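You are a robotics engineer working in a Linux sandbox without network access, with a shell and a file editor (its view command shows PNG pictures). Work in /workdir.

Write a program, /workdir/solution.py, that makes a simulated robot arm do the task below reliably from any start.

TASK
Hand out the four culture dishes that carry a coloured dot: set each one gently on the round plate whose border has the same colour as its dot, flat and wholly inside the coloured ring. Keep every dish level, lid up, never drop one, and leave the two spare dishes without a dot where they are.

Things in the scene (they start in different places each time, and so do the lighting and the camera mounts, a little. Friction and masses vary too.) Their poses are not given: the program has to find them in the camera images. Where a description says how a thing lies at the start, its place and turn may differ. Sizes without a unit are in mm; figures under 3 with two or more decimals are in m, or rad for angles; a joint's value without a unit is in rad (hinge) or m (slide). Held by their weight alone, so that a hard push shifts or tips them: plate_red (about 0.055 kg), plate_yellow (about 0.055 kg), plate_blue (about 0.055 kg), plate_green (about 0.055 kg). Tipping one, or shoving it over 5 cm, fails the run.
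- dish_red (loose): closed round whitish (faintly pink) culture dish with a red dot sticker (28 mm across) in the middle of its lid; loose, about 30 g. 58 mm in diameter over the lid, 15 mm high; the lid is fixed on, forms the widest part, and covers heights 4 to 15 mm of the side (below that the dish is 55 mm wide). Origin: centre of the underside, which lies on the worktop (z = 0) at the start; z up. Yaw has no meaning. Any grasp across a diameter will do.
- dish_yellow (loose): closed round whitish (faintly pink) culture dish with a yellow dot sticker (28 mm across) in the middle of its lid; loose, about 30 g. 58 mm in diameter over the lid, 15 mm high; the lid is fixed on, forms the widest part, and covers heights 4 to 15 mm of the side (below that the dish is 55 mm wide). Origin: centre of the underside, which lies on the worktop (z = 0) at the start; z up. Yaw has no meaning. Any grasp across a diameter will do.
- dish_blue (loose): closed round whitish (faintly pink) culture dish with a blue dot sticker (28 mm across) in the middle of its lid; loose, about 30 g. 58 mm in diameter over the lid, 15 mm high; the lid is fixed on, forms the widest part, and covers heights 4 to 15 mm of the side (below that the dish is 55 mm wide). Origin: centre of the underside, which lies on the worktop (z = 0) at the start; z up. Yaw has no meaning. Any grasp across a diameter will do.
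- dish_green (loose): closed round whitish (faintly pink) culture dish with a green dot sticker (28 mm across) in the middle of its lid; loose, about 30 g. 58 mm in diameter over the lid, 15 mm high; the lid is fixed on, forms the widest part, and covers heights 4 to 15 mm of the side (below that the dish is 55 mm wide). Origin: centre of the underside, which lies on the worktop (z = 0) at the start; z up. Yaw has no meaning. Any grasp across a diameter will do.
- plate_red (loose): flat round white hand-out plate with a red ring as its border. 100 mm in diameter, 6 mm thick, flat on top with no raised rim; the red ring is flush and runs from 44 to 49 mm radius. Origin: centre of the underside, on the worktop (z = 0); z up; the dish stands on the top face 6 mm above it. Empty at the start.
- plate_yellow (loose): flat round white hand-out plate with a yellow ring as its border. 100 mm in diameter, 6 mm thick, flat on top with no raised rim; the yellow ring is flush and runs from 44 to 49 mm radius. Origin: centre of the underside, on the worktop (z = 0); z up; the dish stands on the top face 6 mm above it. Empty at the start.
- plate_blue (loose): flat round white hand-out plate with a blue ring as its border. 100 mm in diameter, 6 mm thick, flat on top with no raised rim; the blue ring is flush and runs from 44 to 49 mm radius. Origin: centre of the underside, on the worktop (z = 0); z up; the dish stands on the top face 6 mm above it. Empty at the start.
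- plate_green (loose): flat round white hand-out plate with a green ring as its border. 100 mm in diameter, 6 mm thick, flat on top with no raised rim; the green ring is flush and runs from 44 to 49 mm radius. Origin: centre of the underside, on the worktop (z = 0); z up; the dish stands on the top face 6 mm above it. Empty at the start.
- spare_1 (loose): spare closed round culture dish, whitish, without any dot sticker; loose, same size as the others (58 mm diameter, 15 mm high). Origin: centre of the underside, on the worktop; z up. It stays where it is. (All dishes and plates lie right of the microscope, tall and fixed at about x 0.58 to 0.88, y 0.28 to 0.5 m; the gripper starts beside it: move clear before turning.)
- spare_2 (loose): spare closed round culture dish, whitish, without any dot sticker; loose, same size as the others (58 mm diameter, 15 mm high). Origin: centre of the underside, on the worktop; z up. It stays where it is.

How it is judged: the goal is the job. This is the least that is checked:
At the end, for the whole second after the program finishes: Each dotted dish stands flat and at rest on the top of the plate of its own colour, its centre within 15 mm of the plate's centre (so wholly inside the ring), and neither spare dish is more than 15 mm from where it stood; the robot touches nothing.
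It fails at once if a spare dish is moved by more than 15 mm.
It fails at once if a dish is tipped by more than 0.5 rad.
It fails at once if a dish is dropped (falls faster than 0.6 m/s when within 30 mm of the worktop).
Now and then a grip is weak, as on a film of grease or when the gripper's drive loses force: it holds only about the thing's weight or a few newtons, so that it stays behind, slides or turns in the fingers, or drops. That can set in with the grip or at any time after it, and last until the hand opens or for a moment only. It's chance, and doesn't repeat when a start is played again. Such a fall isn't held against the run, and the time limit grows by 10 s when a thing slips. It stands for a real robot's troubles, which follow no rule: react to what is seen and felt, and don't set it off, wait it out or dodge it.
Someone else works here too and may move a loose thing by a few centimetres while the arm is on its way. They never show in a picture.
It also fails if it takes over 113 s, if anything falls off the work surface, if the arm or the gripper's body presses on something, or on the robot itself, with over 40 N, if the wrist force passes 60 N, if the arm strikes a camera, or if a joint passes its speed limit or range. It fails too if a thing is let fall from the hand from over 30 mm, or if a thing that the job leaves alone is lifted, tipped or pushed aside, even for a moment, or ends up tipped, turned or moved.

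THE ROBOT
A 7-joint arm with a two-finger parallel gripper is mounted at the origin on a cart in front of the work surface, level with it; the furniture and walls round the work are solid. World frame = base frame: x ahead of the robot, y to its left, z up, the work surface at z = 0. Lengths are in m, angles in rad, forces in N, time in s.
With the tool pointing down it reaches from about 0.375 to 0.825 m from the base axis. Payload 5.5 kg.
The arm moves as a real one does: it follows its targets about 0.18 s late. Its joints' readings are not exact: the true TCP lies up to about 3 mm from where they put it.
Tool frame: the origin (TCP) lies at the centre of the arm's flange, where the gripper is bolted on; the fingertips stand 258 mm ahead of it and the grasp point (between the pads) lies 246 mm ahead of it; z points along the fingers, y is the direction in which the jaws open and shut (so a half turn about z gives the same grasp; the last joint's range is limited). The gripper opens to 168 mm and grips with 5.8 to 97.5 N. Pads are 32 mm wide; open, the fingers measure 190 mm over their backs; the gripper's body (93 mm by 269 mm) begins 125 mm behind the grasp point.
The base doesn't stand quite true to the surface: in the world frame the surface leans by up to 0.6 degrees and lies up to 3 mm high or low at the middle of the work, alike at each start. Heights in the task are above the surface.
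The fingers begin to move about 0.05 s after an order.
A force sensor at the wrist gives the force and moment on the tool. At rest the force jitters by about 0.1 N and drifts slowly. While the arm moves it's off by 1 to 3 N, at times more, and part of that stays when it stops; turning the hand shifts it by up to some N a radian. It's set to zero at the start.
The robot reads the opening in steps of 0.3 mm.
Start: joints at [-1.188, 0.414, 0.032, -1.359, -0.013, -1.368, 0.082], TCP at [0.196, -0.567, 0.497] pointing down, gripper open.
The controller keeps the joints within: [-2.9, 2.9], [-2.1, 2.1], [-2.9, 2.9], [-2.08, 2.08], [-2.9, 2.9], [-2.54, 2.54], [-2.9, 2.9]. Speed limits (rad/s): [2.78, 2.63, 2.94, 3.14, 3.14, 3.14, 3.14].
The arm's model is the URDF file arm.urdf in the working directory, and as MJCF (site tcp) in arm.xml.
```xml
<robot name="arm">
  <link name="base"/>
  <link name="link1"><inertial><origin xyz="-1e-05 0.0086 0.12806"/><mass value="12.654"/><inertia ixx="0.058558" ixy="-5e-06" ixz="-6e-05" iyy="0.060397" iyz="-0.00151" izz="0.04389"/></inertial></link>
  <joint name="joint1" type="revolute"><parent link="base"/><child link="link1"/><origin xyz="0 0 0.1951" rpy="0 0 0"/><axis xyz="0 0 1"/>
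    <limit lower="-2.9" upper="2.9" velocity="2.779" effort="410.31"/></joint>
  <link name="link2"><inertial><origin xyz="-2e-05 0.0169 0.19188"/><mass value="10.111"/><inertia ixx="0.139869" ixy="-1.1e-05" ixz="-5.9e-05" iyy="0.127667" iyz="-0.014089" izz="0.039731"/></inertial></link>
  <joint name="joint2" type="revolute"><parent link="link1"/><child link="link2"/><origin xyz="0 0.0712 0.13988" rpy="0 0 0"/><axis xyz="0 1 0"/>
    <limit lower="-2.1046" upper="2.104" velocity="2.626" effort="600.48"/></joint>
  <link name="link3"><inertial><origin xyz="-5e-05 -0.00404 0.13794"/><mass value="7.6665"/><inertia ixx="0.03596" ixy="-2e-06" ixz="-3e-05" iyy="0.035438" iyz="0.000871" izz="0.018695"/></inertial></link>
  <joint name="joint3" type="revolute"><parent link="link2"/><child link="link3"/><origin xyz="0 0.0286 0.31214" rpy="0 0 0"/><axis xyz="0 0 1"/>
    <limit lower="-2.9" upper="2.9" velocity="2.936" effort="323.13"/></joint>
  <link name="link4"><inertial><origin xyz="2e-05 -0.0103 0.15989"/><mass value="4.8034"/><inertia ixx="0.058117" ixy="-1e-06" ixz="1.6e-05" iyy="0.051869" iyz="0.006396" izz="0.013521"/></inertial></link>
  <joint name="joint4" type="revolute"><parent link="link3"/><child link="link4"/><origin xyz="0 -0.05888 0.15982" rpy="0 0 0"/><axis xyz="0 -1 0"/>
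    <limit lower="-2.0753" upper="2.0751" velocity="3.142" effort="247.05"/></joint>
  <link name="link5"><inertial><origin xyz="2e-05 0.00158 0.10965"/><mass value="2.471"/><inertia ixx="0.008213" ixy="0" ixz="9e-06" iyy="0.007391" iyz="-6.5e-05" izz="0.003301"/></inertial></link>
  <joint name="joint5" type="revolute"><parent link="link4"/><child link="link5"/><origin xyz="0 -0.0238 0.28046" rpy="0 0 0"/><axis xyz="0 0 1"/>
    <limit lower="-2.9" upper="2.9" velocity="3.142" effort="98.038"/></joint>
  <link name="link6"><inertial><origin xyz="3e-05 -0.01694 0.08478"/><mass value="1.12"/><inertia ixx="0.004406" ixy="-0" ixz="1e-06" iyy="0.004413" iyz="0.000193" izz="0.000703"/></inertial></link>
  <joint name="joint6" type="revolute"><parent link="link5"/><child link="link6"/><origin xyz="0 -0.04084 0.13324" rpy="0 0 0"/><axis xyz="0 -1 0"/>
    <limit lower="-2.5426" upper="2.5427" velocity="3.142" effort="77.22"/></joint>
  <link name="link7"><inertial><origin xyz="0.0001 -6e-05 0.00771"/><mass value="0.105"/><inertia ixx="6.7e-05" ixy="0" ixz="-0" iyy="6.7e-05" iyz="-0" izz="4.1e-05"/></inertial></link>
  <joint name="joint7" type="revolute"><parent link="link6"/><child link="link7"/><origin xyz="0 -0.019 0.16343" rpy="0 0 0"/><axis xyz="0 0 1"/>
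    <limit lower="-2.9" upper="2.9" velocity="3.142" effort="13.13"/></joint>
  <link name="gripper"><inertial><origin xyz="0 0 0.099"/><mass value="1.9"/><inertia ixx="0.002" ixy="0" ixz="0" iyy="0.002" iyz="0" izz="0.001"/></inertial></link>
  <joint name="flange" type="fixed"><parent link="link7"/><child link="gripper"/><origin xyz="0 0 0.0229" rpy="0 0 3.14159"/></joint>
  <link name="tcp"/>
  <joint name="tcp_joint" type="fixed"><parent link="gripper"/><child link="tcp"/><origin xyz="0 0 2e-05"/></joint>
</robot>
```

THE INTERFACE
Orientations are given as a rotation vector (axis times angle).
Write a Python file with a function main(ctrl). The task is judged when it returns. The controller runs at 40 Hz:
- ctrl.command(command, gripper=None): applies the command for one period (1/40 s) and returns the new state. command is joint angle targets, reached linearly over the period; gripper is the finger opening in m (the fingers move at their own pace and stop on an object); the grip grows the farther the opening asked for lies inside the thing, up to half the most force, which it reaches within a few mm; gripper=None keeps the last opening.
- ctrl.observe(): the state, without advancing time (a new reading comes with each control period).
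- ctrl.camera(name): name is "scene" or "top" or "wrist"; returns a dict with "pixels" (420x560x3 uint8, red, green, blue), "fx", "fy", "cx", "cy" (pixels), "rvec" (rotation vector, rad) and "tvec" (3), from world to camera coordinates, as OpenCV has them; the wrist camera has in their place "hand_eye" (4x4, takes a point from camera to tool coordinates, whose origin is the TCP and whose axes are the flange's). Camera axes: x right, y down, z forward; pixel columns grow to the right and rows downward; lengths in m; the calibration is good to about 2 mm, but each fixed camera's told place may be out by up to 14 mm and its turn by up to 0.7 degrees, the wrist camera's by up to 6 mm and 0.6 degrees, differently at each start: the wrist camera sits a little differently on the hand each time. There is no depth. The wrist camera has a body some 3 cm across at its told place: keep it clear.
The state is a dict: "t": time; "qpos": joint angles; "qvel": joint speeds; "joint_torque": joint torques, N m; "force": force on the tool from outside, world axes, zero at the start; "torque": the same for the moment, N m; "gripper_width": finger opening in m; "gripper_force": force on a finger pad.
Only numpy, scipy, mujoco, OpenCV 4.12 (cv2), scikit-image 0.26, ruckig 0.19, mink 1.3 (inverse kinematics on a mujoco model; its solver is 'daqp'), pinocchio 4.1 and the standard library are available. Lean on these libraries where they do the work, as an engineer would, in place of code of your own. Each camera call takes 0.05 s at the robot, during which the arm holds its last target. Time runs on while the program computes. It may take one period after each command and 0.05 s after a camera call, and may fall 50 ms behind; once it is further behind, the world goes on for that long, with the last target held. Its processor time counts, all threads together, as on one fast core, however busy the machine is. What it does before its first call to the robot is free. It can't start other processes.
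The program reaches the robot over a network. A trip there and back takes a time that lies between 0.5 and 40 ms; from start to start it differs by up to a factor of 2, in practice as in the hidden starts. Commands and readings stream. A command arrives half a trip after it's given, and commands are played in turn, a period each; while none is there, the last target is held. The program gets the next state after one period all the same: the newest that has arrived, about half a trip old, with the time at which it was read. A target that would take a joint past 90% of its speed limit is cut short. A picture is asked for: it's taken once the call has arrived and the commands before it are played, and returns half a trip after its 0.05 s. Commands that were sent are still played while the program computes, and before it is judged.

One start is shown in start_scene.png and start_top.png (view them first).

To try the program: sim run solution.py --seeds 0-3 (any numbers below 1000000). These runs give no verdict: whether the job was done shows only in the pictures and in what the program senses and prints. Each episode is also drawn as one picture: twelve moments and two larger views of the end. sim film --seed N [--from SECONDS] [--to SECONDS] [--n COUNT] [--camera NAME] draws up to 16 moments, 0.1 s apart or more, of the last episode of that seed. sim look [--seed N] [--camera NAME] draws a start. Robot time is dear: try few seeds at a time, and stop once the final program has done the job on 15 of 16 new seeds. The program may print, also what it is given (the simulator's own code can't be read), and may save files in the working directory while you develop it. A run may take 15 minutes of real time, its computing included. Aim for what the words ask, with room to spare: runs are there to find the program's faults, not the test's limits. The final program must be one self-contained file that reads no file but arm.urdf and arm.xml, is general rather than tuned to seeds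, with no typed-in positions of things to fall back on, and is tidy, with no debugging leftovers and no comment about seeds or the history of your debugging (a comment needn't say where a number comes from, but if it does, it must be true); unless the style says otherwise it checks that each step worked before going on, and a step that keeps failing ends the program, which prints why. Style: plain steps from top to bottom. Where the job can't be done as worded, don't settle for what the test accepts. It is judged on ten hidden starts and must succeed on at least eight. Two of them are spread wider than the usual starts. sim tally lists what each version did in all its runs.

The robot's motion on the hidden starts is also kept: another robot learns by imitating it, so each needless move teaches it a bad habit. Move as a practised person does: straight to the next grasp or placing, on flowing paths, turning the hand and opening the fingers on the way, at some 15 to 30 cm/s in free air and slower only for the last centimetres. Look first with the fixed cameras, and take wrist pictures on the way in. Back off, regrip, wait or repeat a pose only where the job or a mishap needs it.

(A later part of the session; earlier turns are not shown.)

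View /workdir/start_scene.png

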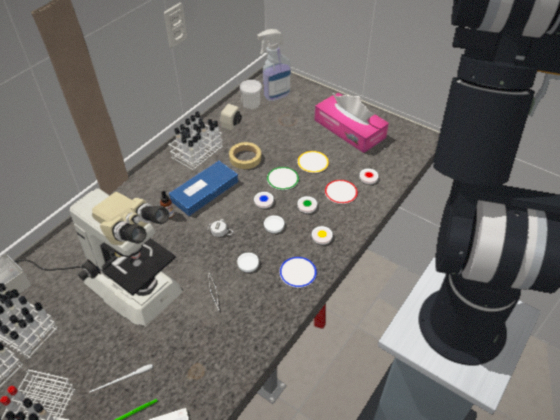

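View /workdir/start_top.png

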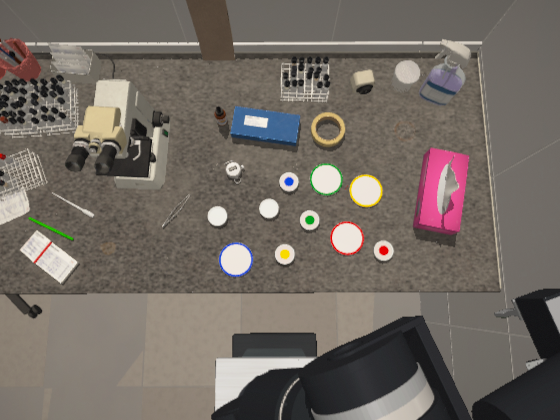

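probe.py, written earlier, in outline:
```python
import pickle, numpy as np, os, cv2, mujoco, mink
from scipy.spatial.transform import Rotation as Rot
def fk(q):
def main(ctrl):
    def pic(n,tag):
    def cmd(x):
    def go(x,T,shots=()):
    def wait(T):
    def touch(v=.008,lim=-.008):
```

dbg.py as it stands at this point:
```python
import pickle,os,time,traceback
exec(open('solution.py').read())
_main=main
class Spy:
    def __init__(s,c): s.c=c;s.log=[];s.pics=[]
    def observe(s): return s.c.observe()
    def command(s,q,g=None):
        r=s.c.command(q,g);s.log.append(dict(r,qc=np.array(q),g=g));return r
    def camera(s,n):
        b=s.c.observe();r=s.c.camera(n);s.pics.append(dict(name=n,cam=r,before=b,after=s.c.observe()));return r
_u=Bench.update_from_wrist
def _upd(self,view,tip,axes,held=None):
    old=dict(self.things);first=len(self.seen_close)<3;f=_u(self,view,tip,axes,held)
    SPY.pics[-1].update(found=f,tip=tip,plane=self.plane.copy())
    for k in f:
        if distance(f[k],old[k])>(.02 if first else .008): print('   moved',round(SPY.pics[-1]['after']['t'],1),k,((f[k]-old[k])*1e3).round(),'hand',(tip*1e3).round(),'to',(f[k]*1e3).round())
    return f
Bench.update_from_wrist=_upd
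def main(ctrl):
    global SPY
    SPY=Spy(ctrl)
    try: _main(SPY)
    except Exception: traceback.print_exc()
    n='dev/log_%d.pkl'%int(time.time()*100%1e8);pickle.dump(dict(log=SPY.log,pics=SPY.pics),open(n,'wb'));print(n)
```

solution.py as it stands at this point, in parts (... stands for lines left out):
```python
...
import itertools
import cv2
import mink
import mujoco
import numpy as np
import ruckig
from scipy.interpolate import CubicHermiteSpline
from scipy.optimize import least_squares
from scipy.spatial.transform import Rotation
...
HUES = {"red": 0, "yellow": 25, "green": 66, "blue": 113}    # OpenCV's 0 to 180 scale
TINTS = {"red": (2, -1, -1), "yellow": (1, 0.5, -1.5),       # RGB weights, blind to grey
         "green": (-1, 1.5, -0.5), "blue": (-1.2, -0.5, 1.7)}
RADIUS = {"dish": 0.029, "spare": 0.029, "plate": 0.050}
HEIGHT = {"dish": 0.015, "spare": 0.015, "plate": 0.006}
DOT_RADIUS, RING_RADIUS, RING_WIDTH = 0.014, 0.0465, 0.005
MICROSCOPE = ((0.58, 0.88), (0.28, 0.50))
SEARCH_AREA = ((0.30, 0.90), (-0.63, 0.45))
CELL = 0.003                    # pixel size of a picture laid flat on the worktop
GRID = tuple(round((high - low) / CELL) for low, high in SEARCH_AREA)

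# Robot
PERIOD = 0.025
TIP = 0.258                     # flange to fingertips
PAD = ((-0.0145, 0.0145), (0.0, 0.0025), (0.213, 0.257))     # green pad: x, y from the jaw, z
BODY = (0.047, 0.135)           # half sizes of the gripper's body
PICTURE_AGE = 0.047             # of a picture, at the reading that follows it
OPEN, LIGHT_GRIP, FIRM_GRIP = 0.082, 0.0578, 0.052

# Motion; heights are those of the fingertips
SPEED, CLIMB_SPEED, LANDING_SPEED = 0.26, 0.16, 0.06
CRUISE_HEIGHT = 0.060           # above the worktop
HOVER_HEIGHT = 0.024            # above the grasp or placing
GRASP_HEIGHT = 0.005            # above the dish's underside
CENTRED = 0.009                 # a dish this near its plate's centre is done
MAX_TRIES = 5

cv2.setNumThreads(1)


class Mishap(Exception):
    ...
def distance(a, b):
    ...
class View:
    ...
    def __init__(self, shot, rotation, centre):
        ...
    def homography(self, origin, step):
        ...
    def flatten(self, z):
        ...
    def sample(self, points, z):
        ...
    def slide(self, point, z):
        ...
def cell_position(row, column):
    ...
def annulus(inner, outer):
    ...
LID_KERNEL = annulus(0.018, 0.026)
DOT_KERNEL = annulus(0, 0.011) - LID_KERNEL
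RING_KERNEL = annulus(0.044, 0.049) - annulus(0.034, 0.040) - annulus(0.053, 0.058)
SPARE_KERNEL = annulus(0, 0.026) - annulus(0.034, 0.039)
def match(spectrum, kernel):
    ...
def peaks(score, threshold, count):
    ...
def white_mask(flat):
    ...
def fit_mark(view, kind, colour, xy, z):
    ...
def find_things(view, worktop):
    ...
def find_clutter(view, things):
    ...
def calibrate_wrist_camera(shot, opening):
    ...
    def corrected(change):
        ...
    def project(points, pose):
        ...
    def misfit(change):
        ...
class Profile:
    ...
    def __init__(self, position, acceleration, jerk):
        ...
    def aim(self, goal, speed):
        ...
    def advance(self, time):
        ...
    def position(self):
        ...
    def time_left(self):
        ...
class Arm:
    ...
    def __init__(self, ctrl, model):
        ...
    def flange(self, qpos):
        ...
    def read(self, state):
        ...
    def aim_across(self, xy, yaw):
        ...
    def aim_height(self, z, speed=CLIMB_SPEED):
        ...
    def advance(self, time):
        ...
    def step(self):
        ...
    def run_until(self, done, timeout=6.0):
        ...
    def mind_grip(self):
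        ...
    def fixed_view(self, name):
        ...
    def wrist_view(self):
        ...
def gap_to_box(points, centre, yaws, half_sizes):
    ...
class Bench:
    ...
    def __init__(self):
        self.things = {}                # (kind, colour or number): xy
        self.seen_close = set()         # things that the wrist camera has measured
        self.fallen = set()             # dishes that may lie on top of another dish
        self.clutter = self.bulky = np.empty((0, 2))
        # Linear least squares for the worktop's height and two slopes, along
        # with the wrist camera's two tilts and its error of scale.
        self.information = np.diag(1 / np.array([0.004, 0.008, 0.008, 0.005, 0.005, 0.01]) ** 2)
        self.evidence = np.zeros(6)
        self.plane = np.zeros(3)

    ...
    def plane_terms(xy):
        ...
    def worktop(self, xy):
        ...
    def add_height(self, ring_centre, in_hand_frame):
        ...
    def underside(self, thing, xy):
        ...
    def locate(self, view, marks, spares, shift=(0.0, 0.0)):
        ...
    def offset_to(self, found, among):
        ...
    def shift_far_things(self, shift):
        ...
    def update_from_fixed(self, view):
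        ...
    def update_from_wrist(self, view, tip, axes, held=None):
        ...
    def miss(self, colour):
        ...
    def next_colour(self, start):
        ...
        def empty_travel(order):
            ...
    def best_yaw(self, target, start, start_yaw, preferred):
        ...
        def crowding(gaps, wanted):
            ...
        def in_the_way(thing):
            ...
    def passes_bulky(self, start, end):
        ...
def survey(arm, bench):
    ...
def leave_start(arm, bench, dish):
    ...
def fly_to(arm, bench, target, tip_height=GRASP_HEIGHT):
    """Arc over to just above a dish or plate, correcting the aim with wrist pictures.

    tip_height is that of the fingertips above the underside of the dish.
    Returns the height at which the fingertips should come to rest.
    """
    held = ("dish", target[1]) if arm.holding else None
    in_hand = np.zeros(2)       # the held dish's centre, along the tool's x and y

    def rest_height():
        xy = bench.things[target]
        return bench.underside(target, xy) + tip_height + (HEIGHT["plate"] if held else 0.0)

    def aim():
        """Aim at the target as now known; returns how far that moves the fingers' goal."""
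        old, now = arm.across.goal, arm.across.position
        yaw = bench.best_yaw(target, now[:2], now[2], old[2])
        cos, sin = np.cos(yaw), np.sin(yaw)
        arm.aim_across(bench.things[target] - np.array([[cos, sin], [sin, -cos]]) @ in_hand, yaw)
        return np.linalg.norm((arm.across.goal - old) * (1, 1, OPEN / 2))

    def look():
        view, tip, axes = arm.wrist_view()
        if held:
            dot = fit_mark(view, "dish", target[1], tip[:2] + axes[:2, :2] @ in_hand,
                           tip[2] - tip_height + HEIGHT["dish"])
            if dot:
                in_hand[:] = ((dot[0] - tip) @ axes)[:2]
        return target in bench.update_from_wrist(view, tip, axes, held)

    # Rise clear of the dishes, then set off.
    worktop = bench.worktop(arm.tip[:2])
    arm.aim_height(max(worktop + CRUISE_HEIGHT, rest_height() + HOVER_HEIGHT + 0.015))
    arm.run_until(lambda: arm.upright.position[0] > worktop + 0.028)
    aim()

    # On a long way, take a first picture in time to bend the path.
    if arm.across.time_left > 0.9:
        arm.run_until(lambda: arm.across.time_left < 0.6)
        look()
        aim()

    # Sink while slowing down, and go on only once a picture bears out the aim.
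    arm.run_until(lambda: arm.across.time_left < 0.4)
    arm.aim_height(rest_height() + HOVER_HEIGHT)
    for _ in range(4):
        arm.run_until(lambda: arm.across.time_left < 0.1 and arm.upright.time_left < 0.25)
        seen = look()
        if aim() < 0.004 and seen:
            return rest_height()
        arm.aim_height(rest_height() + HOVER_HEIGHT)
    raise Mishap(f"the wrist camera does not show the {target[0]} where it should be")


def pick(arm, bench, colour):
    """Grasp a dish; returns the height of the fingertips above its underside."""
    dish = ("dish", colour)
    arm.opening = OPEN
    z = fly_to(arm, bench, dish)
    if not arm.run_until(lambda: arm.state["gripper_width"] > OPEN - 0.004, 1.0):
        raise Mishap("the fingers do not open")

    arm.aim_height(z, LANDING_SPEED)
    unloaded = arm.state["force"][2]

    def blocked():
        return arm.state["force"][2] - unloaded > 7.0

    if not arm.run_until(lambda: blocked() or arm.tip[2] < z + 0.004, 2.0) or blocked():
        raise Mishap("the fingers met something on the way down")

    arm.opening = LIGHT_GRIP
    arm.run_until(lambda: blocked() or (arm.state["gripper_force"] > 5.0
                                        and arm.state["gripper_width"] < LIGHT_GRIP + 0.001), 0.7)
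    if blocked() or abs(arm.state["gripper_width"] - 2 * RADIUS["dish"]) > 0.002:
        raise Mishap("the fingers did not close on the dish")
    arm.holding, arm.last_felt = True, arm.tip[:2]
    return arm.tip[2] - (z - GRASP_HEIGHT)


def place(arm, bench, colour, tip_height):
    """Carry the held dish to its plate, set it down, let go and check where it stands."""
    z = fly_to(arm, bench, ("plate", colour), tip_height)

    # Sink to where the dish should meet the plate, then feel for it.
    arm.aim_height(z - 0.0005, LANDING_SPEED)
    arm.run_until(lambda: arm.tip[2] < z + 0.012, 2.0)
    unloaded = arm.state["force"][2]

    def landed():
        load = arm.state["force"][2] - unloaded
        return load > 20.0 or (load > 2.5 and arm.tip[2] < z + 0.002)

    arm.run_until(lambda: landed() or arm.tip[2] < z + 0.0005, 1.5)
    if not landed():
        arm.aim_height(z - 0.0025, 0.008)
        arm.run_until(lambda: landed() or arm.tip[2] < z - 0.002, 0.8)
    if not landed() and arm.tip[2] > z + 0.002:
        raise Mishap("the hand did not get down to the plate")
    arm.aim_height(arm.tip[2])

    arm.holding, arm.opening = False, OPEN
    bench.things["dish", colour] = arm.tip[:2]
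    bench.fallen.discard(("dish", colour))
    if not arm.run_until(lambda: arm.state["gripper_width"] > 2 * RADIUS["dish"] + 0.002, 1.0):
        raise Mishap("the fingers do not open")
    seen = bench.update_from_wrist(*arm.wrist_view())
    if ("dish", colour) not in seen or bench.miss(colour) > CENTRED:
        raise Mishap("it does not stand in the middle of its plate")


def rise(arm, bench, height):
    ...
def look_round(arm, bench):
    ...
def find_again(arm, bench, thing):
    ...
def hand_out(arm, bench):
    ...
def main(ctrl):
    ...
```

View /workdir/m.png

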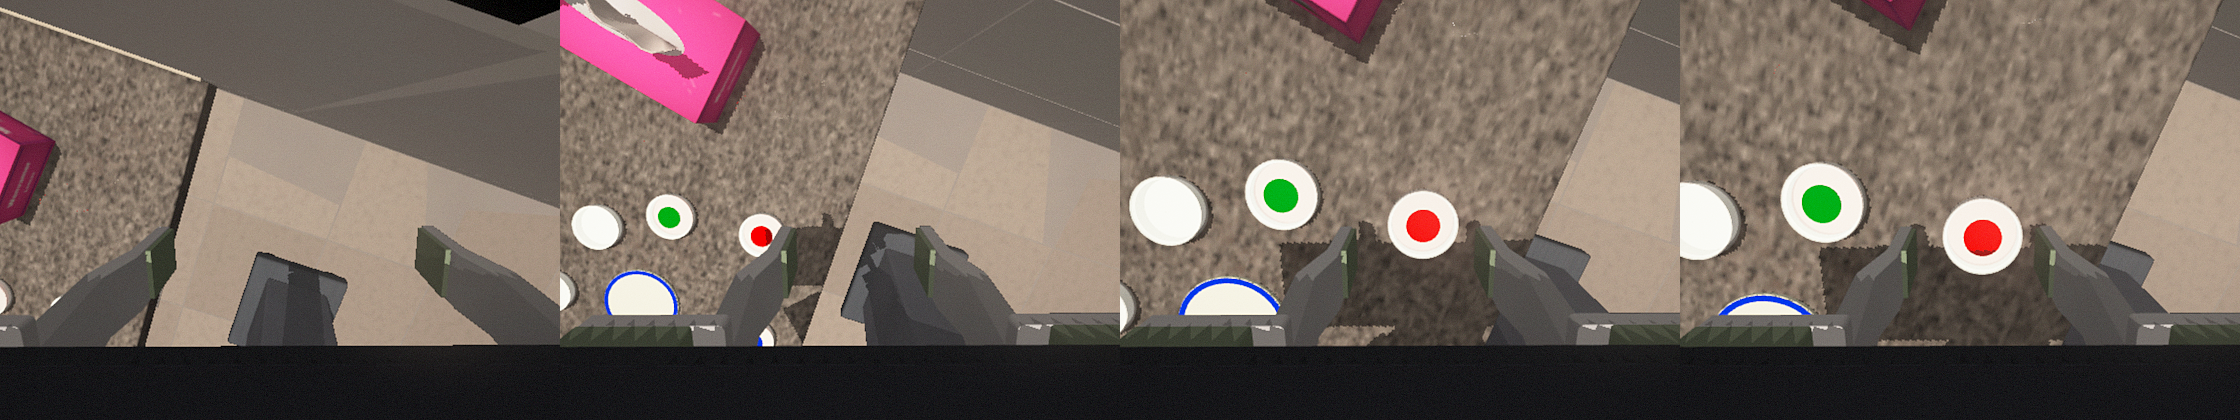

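```bash
cd /workdir; cat > dev/h.py <<'E'
import sys,pickle,time;sys.path.insert(0,'.')
from solution import *
from probe import fk
np.set_printoptions(precision=2,suppress=True,linewidth=190)
ims=[]
for f,off in(('dev/run0.pkl',0),('dev/log_21453618.pkl',0)):
  d=pickle.load(open(f,'rb'));W=[p for p in d['pics'] if p['name']=='wrist']
  H=calibrate_wrist_camera(W[0]['cam'],.16758)
  for k,p in enumerate(W[1:18 if 'run0' in f else 5],1):
    tip,R=fk(p['after']['qpos']-.047*p['after']['qvel']);v=View(p['cam'],R@H[:3,:3],tip-.258*R[:,2]+R@H[:3,3])
    for th,(pt,size,share) in find_things(v,.003)[0].items():
        if th[0]!='dish':continue
        zt=.0029-.0105*pt[1]+.002*(pt[0]-.55)+.015;xy=v.slide(pt,zt);t=v.centre[:2]-xy
        a=np.arctan2(t[1],t[0])+np.radians(np.arange(0,360,2.5));U=np.c_[np.cos(a),np.sin(a)];rr=np.arange(.024,.036,.0001)
        g=v.sample(xy+U[:,None]*rr[:,None],zt).min(2).astype('f');hi=g[:,:20].mean(1,keepdims=True);lo=g[:,-15:].mean(1,keepdims=True)
        e=rr[0]-.00005+np.clip(((g-lo)/(hi-lo+1e-3)-.3)/.4,0,1).sum(1)*.0001
        print(k,th[1],'h%.0f'%(tip[2]*1e3),'tan %.2f'%(np.linalg.norm(t)/(v.centre[2]-zt)),np.median(np.roll(e,6).reshape(12,-1),1)*1e3,'%.2f'%(np.median(e[36:109])*1e3))
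        if k in(15,17,3) and th[1]=='red':
            u=(v.homography(np.r_[xy,zt],1)[:,2]);u=(u[:2]/u[2]).astype(int);ims.append(cv2.resize(v.pixels[u[1]-55:u[1]+55,u[0]-55:u[0]+55,::-1],None,fx=6,fy=6,interpolation=0))
cv2.imwrite('m.png',np.hstack(ims))
E
python dev/h.py
```

View /workdir/m.png

```text
1 yellow h225 tan 0.92 [29.64 29.75 29.54 28.78 29.42 28.61 27.72 27.61 28.07 28.54 29.38 29.93] 28.47
1 green h225 tan 0.71 [29.8  30.81 29.08 28.77 28.59 28.03 27.91 27.91 28.56 28.83 29.16 30.62] 28.29
2 yellow h209 tan 0.50 [30.92 30.38 29.   28.87 28.65 28.53 28.38 28.5  28.5  28.89 28.95 29.93] 28.58
2 green h209 tan 0.26 [29.04 28.98 28.81 28.81 28.93 28.62 28.74 28.68 28.91 29.01 29.12 28.92] 28.81
3 yellow h200 tan 0.39 [30.14 29.58 28.97 28.78 28.65 28.41 28.36 28.43 28.46 28.92 29.06 29.37] 28.57
3 green h200 tan 0.14 [29.11 29.03 28.94 28.75 28.95 28.79 28.81 28.59 28.62 28.79 29.06 29.12] 28.73
4 yellow h179 tan 0.34 [29.59 29.19 28.83 28.73 28.7  28.52 28.52 28.44 28.62 28.88 28.88 29.05] 28.59
4 green h179 tan 0.07 [28.97 28.93 28.73 28.72 28.86 28.9  28.85 28.89 28.9  28.96 29.03 28.99] 28.86
5 red h108 tan 0.86 [29.48 30.37 29.39 28.92 26.09 24.69 27.89 27.71 28.12 28.71 28.98 30.68] 27.85
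5 yellow h108 tan 0.19 [28.87 28.74 28.59 28.73 28.64 28.52 28.48 28.51 28.72 28.75 28.78 28.96] 28.61
5 green h108 tan 0.26 [29.39 29.31 29.   28.83 28.67 28.61 28.52 28.64 28.64 28.54 28.55 29.14] 28.63
6 red h60 tan 0.82 [29.6  30.95 29.11 28.78 23.95 23.95 23.95 27.76 28.18 28.58 28.92 30.72] 23.95
6 yellow h60 tan 0.27 [29.32 29.32 29.   28.76 28.51 28.45 28.39 28.49 28.56 28.7  28.85 29.14] 28.50
6 green h60 tan 0.56 [31.72 30.93 29.27 28.79 28.18 28.24 28.3  28.43 28.61 28.6  29.01 30.32] 28.41
8 yellow h59 tan 0.58 [30.98 29.93 29.36 28.69 28.22 28.   27.96 28.28 28.52 28.78 29.08 30.28] 28.21
8 green h59 tan 0.69 [31.37 31.91 29.22 28.53 28.24 26.58 28.63 28.61 28.43 30.74 29.63 27.67] 28.36
9 red h60 tan 0.68 [30.84 31.09 29.02 28.68 28.54 24.69 24.15 28.13 28.29 28.65 28.77 30.95] 28.25
9 yellow h60 tan 0.32 [29.6  29.53 29.08 28.8  28.55 28.49 28.44 28.51 28.62 28.71 28.96 29.23] 28.55
9 blue h60 tan 0.87 [29.49 30.05 29.21 28.94 23.95 23.95 27.51 27.84 28.19 28.7  28.92 30.62] 27.84
10 yellow h10 tan 0.73 [32.03 31.34 29.32 28.67 28.47 28.33 28.39 29.06 29.32 28.69 29.11 31.28] 28.58
10 blue h10 tan 0.38 [29.19 28.98 28.85 28.78 28.55 28.39 28.26 28.42 28.45 28.68 28.67 28.97] 28.44
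11 yellow h61 tan 0.60 [31.97 30.25 29.46 28.99 28.73 28.52 28.47 28.54 28.49 28.54 28.92 30.25] 28.55
11 blue h61 tan 0.33 [29.04 28.97 28.92 28.87 28.58 28.5  28.38 28.43 28.62 28.6  28.78 28.88] 28.52
12 red h61 tan 0.25 [28.34 28.26 28.54 28.55 28.61 28.78 28.93 29.01 29.18 29.04 28.96 28.64] 28.84
12 yellow h61 tan 0.84 [30.03 31.05 29.36 28.79 25.88 27.45 28.24 28.41 28.45 28.68 29.49 31.72] 28.30
13 red h61 tan 0.67 [31.54 32.08 30.19 29.29 28.08 30.15 28.59 27.19 27.63 28.24 29.33 31.97] 28.02
15 red h59 tan 0.30 [29.04 29.36 29.05 28.77 28.56 28.5  28.4  28.48 28.59 28.76 28.92 29.  ] 28.54
16 red h30 tan 0.34 [29.04 29.39 29.04 28.73 28.45 28.42 28.29 28.47 28.59 28.75 28.94 29.07] 28.48
17 red h2 tan 0.38 [29.21 29.55 29.02 28.71 28.41 28.34 28.22 28.46 28.5  28.68 28.93 29.07] 28.44
1 red h216 tan 0.41 [30.3  29.68 28.68 28.1  27.46 27.55 27.68 27.58 33.41 32.99 31.84 29.42] 27.66
1 green h216 tan 0.57 [30.73 30.15 29.46 28.99 28.72 28.32 28.26 28.27 28.5  28.66 29.11 30.09] 28.39
2 red h63 tan 0.30 [29.2  29.2  28.89 28.85 28.63 28.45 28.39 28.46 28.65 28.79 28.86 28.89] 28.51
2 green h63 tan 0.41 [29.42 29.35 29.05 28.94 28.73 28.46 28.4  28.39 28.4  28.62 28.77 29.08] 28.45
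3 red h31 tan 0.34 [28.98 28.99 28.95 29.05 29.   28.94 28.93 28.87 28.93 29.   28.88 28.78] 28.94
3 green h31 tan 0.47 [29.76 29.62 29.31 29.08 28.81 28.54 28.43 28.38 28.84 28.81 28.99 29.55] 28.59
4 red h56 tan 0.31 [29.46 29.44 29.25 29.46 28.97 28.85 28.85 28.87 28.91 29.14 29.34 29.18] 28.89
4 green h56 tan 0.46 [30.05 29.88 29.43 29.28 29.06 28.76 28.6  28.58 28.7  28.92 29.18 29.65] 28.75
```

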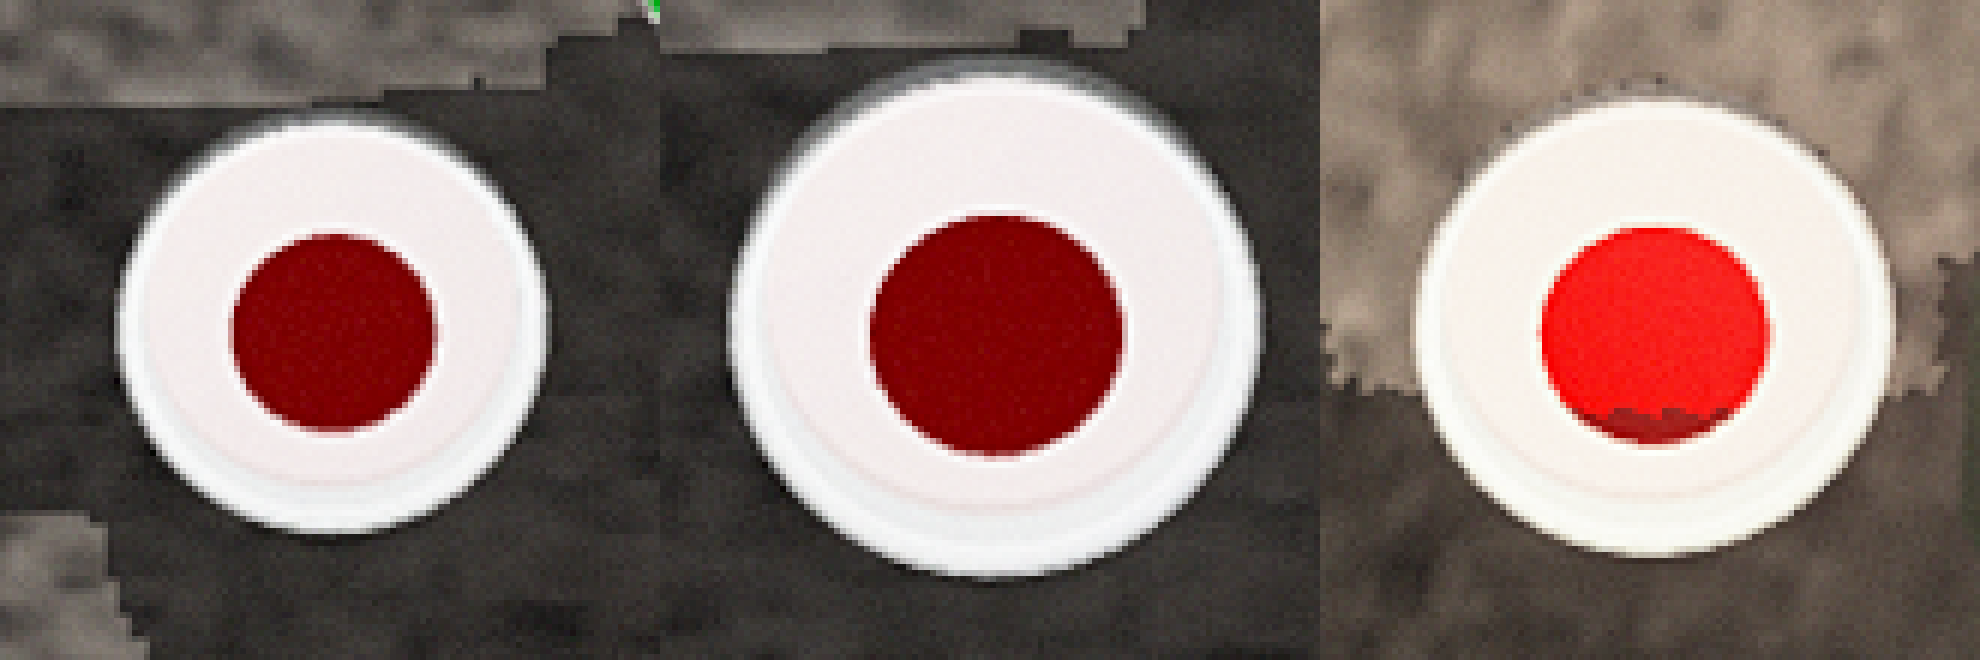

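```bash
cd /workdir; cat > dev/h.py <<'E'
import sys,pickle,time;sys.path.insert(0,'.')
from solution import *
from probe import fk
np.set_printoptions(precision=2,suppress=True,linewidth=190)
def view(p,H,age):
    b,a=p['before'],p['after'];sp=CubicHermiteSpline([b['t'],a['t']],[b['qpos'],a['qpos']],[b['qvel'],a['qvel']])
    tip,R=fk(sp(a['t']-age));vel=(fk(sp(a['t']-age+.01))[0]-tip)/.01
    return View(p['cam'],R@H[:3,:3],tip-.258*R[:,2]+R@H[:3,3]),tip,vel,R
for f in sys.argv[1:]:
  d=pickle.load(open(f,'rb'));W=[p for p in d['pics'] if p['name']=='wrist']
  H=calibrate_wrist_camera(W[0]['cam'],W[0]['after']['gripper_width']);rings=[]
  print(f)
  for k,p in enumerate(W[1:],1):
    v,tip,vel,R=view(p,H,.05)
    for th,(pt,size,share) in find_things(v,.003)[0].items():
        if th[0]=='plate':
            if share>.7: rings.append((list(HUES).index(th[1]),v.centre+(pt-v.centre)/size,vel,round(p['after']['t']-p['before']['t'],3)))
            continue
        zt=.0029-.0105*pt[1]+.002*(pt[0]-.55)+.015;xy=v.slide(pt,zt);t=v.centre[:2]-xy
        if distance(xy,tip[:2])>.1 or p['after']['gripper_force']>0:continue
        o=np.radians(np.arange(-10,30,1.));a=np.arctan2(t[1],t[0])+np.r_[np.pi/2+o,-np.pi/2-o];U=np.c_[np.cos(a),np.sin(a)];E=[]
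        for r0 in(.014,.029):
            rr=r0+np.arange(-.004,.004,.0001)
            g=v.sample(xy+U[:,None]*rr[:,None],zt).min(2).astype('f');hi=g[:,:10].mean(1,keepdims=True);lo=g[:,-10:].mean(1,keepdims=True)
            e=rr[0]-.00005+np.clip(((g-lo)/(hi-lo+1e-3)-.3)/.4,0,1).sum(1)*.0001;E.append(np.median(e.reshape(2,-1),1).mean())
        E=np.array(E);D=v.centre[2]-zt
        print(k,th[1],'h%.0f vz%.0f'%(tip[2]*1e3,vel[2]*1e3),'tan %.2f'%(np.linalg.norm(t)/D),E*1e3,'dz',D*(1-np.array([.014,.029,.043])/np.r_[E,E.sum()])*1e3)
  if len(rings)>8:
    A=np.zeros((len(rings),3,13));y=np.array([r[1] for r in rings])
    for i,r in enumerate(rings): A[i,:,3*r[0]:3*r[0]+3]=np.eye(3);A[i,:,12]=r[2]
    x=np.linalg.lstsq(A.reshape(-1,13),y.ravel(),rcond=None)[0];res=(y-A@x)*1e3
    P=x[:12].reshape(4,3);print('age',50+x[12]*1e3,res.std(0),set(r[3] for r in rings),'ring dz',(P[:,2]-(.0089-.0105*P[:,1]+.002*(P[:,0]-.55)))*1e3)
E
python dev/h.py dev/run0.pkl dev/log_21455278.pkl dev/log_21453618.pkl
```

```text
dev/run0.pkl
3 green h200 vz-1 tan 0.14 [13.54 28.81] dz [-13.99  -2.74  -6.34]
4 green h179 vz-119 tan 0.07 [13.59 28.9 ] dz [-11.94  -1.36  -4.74]
5 yellow h109 vz-163 tan 0.19 [13.69 28.8 ] dz [-7.41 -2.23 -3.9 ]
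5 green h109 vz-163 tan 0.26 [13.61 28.76] dz [-9.23 -2.67 -4.78]
6 yellow h60 vz-2 tan 0.27 [13.74 28.69] dz [-5.15 -3.02 -3.71]
8 yellow h59 vz-1 tan 0.58 [13.75 28.39] dz [-5.08 -5.86 -5.61]
9 yellow h60 vz8 tan 0.32 [13.74 28.69] dz [-5.2  -2.97 -3.7 ]
12 red h62 vz-2 tan 0.25 [13.7  28.82] dz [-6.04 -1.72 -3.11]
15 red h59 vz1 tan 0.30 [13.65 28.68] dz [-7.1  -3.14 -4.41]
16 red h30 vz0 tan 0.34 [13.73 28.68] dz [-4.84 -2.76 -3.44]
23 red h57 vz2 tan 0.31 [13.98 29.41] dz [-0.31  3.86  2.52]
age 48.13016202058144 [0.57 0.68 0.57] {0.075, 0.083} ring dz [-0.76 -0.05 -0.72 -0.24]
dev/log_21455278.pkl
2 green h67 vz-163 tan 0.32 [13.61 28.82] dz [-7.99 -1.81 -3.79]
5 green h12 vz-0 tan 0.39 [14.06 29.38] dz [0.94 2.95 2.3 ]
6 green h57 vz101 tan 0.31 [13.95 29.36] dz [-0.91  3.33  1.97]
7 red h57 vz-71 tan 0.33 [13.63 28.72] dz [-7.52 -2.66 -4.22]
10 red h11 vz-1 tan 0.39 [14.05 28.49] dz [ 0.8  -4.14 -2.51]
11 red h61 vz5 tan 0.54 [13.49 28.3 ] dz [-10.68  -6.96  -8.16]
12 blue h58 vz-45 tan 0.29 [13.57 28.79] dz [-8.86 -2.06 -4.24]
15 blue h14 vz-1 tan 0.39 [14.07 29.37] dz [1.21 2.92 2.36]
16 blue h64 vz-0 tan 0.38 [13.89 29.96] dz [-2.15  8.96  5.44]
17 yellow h61 vz-72 tan 0.31 [13.69 28.84] dz [-6.27 -1.57 -3.08]
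20 yellow h15 vz-1 tan 0.39 [14.   29.54] dz [0.   4.24 2.87]
age 47.830758489953865 [0.35 0.54 0.52] {0.075, 0.083} ring dz [-1.08 -0.63 -0.64 -0.51]
dev/log_21453618.pkl
2 red h64 vz-153 tan 0.30 [13.8  28.79] dz [-4.03 -2.09 -2.71]
3 red h31 vz-14 tan 0.34 [13.93 28.95] dz [-1.2  -0.44 -0.69]
4 red h56 vz66 tan 0.31 [13.89 29.08] dz [-2.1   0.79 -0.15]
5 red h56 vz-72 tan 0.31 [13.78 28.92] dz [-4.28 -0.79 -1.92]
6 red h55 vz65 tan 0.31 [13.91 29.04] dz [-1.86  0.34 -0.37]
7 red h56 vz-74 tan 0.31 [13.9  28.93] dz [-1.98 -0.7  -1.12]
8 red h55 vz65 tan 0.31 [13.89 29.01] dz [-2.18  0.06 -0.67]
9 red h56 vz-73 tan 0.31 [13.83 28.95] dz [-3.44 -0.49 -1.44]
10 red h55 vz66 tan 0.31 [13.88 29.01] dz [-2.43  0.11 -0.72]
11 red h55 vz-80 tan 0.31 [13.8  28.87] dz [-3.91 -1.23 -2.09]
12 red h55 vz65 tan 0.31 [13.89 29.  ] dz [-2.26 -0.01 -0.74]
```

```bash
cd /workdir; python - <<'E'
s=open('solution.py').read()
def rep(a,b):
    global s
    assert s.count(a)==1,a
    s=s.replace(a,b)
rep("PICTURE_AGE = 0.047 ","PICTURE_AGE = 0.049 ")
rep("0.082, 0.0578, 0.052","0.082, 0.0579, 0.052")
rep("SPEED, CLIMB_SPEED, LANDING_SPEED = 0.26, 0.16, 0.06","SPEED, CLIMB_SPEED, SINK_SPEED, LANDING_SPEED = 0.26, 0.17, 0.10, 0.07")
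rep("HOVER_HEIGHT = 0.024            # above the grasp or placing","HOVER_HEIGHT = 0.017            # above the grasp or placing, and clear of the lid")
rep("GRASP_HEIGHT = 0.005            # above the dish's underside","GRASP_HEIGHT = 0.0055           # above the dish's underside\nPLACE_HEIGHT = 0.0025           # above the plate, at the lowest")
rep("""        self.evidence = np.zeros(6)
        self.plane = np.zeros(3)
""","""        self.plane = np.array([0.0039, 0.002, -0.0105])
        self.evidence = self.information @ np.append(self.plane, np.zeros(3))
""")
rep("[0.004, 0.008, 0.008, 0.005, 0.005, 0.01]","[0.0015, 0.003, 0.003, 0.005, 0.005, 0.01]")
rep("rest_height() + HOVER_HEIGHT + 0.015","rest_height() + HOVER_HEIGHT + 0.025")
a=s.index("    # Sink while slowing down");b=s.index("    raise Mishap(f\"the wrist camera does not show the {target")
s=s[:a]+'''    # Sink while slowing down, and go on only once a picture bears out the aim.
    arm.run_until(lambda: arm.across.time_left < 0.28 and arm.upright.position[0] < cruise + 0.015)
    for _ in range(4):
        arm.aim_height(rest_height() + HOVER_HEIGHT, SINK_SPEED)
        arm.run_until(lambda: arm.across.time_left < 0.15 and arm.upright.time_left < 0.45)
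        seen = look()
        if aim() < 0.007 and seen:
            return
'''+s[b:]
rep("""    arm.aim_height(max(worktop + CRUISE_HEIGHT, rest_height() + HOVER_HEIGHT + 0.025))
""","""    cruise = max(worktop + CRUISE_HEIGHT, rest_height() + HOVER_HEIGHT + 0.025)
    arm.aim_height(cruise)
""")
rep("""    Returns the height at which the fingertips should come to rest.
""","")
rep("""    z = fly_to(arm, bench, dish)
""","""    fly_to(arm, bench, dish)
    z = bench.underside(dish, bench.things[dish]) + GRASP_HEIGHT
""")
a=s.index("    z = fly_to(arm, bench, (\"plate\"");b=s.index("    arm.holding, arm.opening = False, OPEN")
s=s[:a]+'''    plate = ("plate", colour)
    fly_to(arm, bench, plate, tip_height)

    # Sink until the plate takes the dish's weight; the fingertips stay clear of it.
    plate_top = bench.worktop(bench.things[plate]) + HEIGHT["plate"]
    arm.aim_height(plate_top + PLACE_HEIGHT, LANDING_SPEED)
    arm.run_until(lambda: arm.tip[2] < plate_top + 0.018, 2.0)
    unloaded = arm.state["force"][2]

    def landed():
        height, load = arm.tip[2] - plate_top, arm.state["force"][2] - unloaded
        return height < PLACE_HEIGHT + 0.0005 or (height < 0.010 and load > 2.5)

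    if not arm.run_until(landed, 1.5):
        raise Mishap("the hand did not get down to the plate")
    arm.aim_height(arm.tip[2])

'''+s[b:]
open('solution.py','w').write(s)
E
rm dev/log_21453618.pkl; sim run dbg.py --seeds 1-4
```

```text
seed 1: ran (25.67 s)
  peaks (forces smoothed over 0.04 s; joint_speed as a share of its limit): {'wrist_N': 11.61, 'joint_speed': 0.52}
  printed:
    7.0 s: red dish set down, 0.5 mm from its plate's centre
       moved 8.6 ('plate', 'yellow') [-7.  7.] hand [589. 191.  66.] to [412. 151.]
    12.4 s: yellow dish set down, 1.2 mm from its plate's centre
       moved 13.9 ('plate', 'blue') [ 4. -9.] hand [407. -31.  64.] to [ 555. -150.]
    18.1 s: blue dish set down, 0.8 mm from its plate's centre
    23.6 s: green dish set down, 0.9 mm from its plate's centre
    Done: red 5.2 mm, yellow 1.2 mm, green 0.9 mm, blue 0.8 mm from the plate's centre
    dev/log_21472091.pkl
seed 2: ran (25.98 s)
  peaks (forces smoothed over 0.04 s; joint_speed as a share of its limit): {'wrist_N': 14.36, 'joint_speed': 0.41}; upsets: ['dish_red was moved 19 mm at 5.1 s']
  printed:
       moved 5.2 ('dish', 'red') [15. -7.] hand [ 487. -252.   65.] to [ 687. -248.]
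    6.3 s: blue dish set down, 0.5 mm from its plate's centre
    12.3 s: red dish set down, 1.6 mm from its plate's centre
    17.2 s: green dish set down, 1.0 mm from its plate's centre
    23.9 s: yellow dish set down, 0.8 mm from its plate's centre
    Done: red 1.7 mm, yellow 0.8 mm, green 3.8 mm, blue 1.5 mm from the plate's centre
    dev/log_21474405.pkl
seed 3: ran (26.19 s)
  peaks (forces smoothed over 0.04 s; joint_speed as a share of its limit): {'wrist_N': 12.7, 'joint_speed': 0.37}; upsets: ['dish_red was moved 25 mm at 1.9 s']
  printed:
       moved 3.0 ('dish', 'red') [-13.  21.] hand [ 602. -153.   68.] to [ 593. -128.]
    7.7 s: red dish set down, 0.3 mm from its plate's centre
    13.1 s: blue dish set down, 0.4 mm from its plate's centre
    19.2 s: yellow dish set down, 0.5 mm from its plate's centre
    24.1 s: green dish set down, 0.4 mm from its plate's centre
    Done: red 0.7 mm, yellow 0.9 mm, green 0.4 mm, blue 0.3 mm from the plate's centre
    dev/log_21472337.pkl
seed 4: ran (1.57 s)
  peaks (forces smoothed over 0.04 s; joint_speed as a share of its limit): {'wrist_N': 0.07, 'joint_speed': 0.0}
  printed:
    Stopped: the finger pads in the wrist picture do not match their shape
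    dev/log_21467991.pkl
seed 1 drawn, picture: /workdir/pics/film_8_1.png
seed 2 drawn, picture: /workdir/pics/film_8_2.png
seed 3 drawn, picture: /workdir/pics/film_8_3.png
4 run
```

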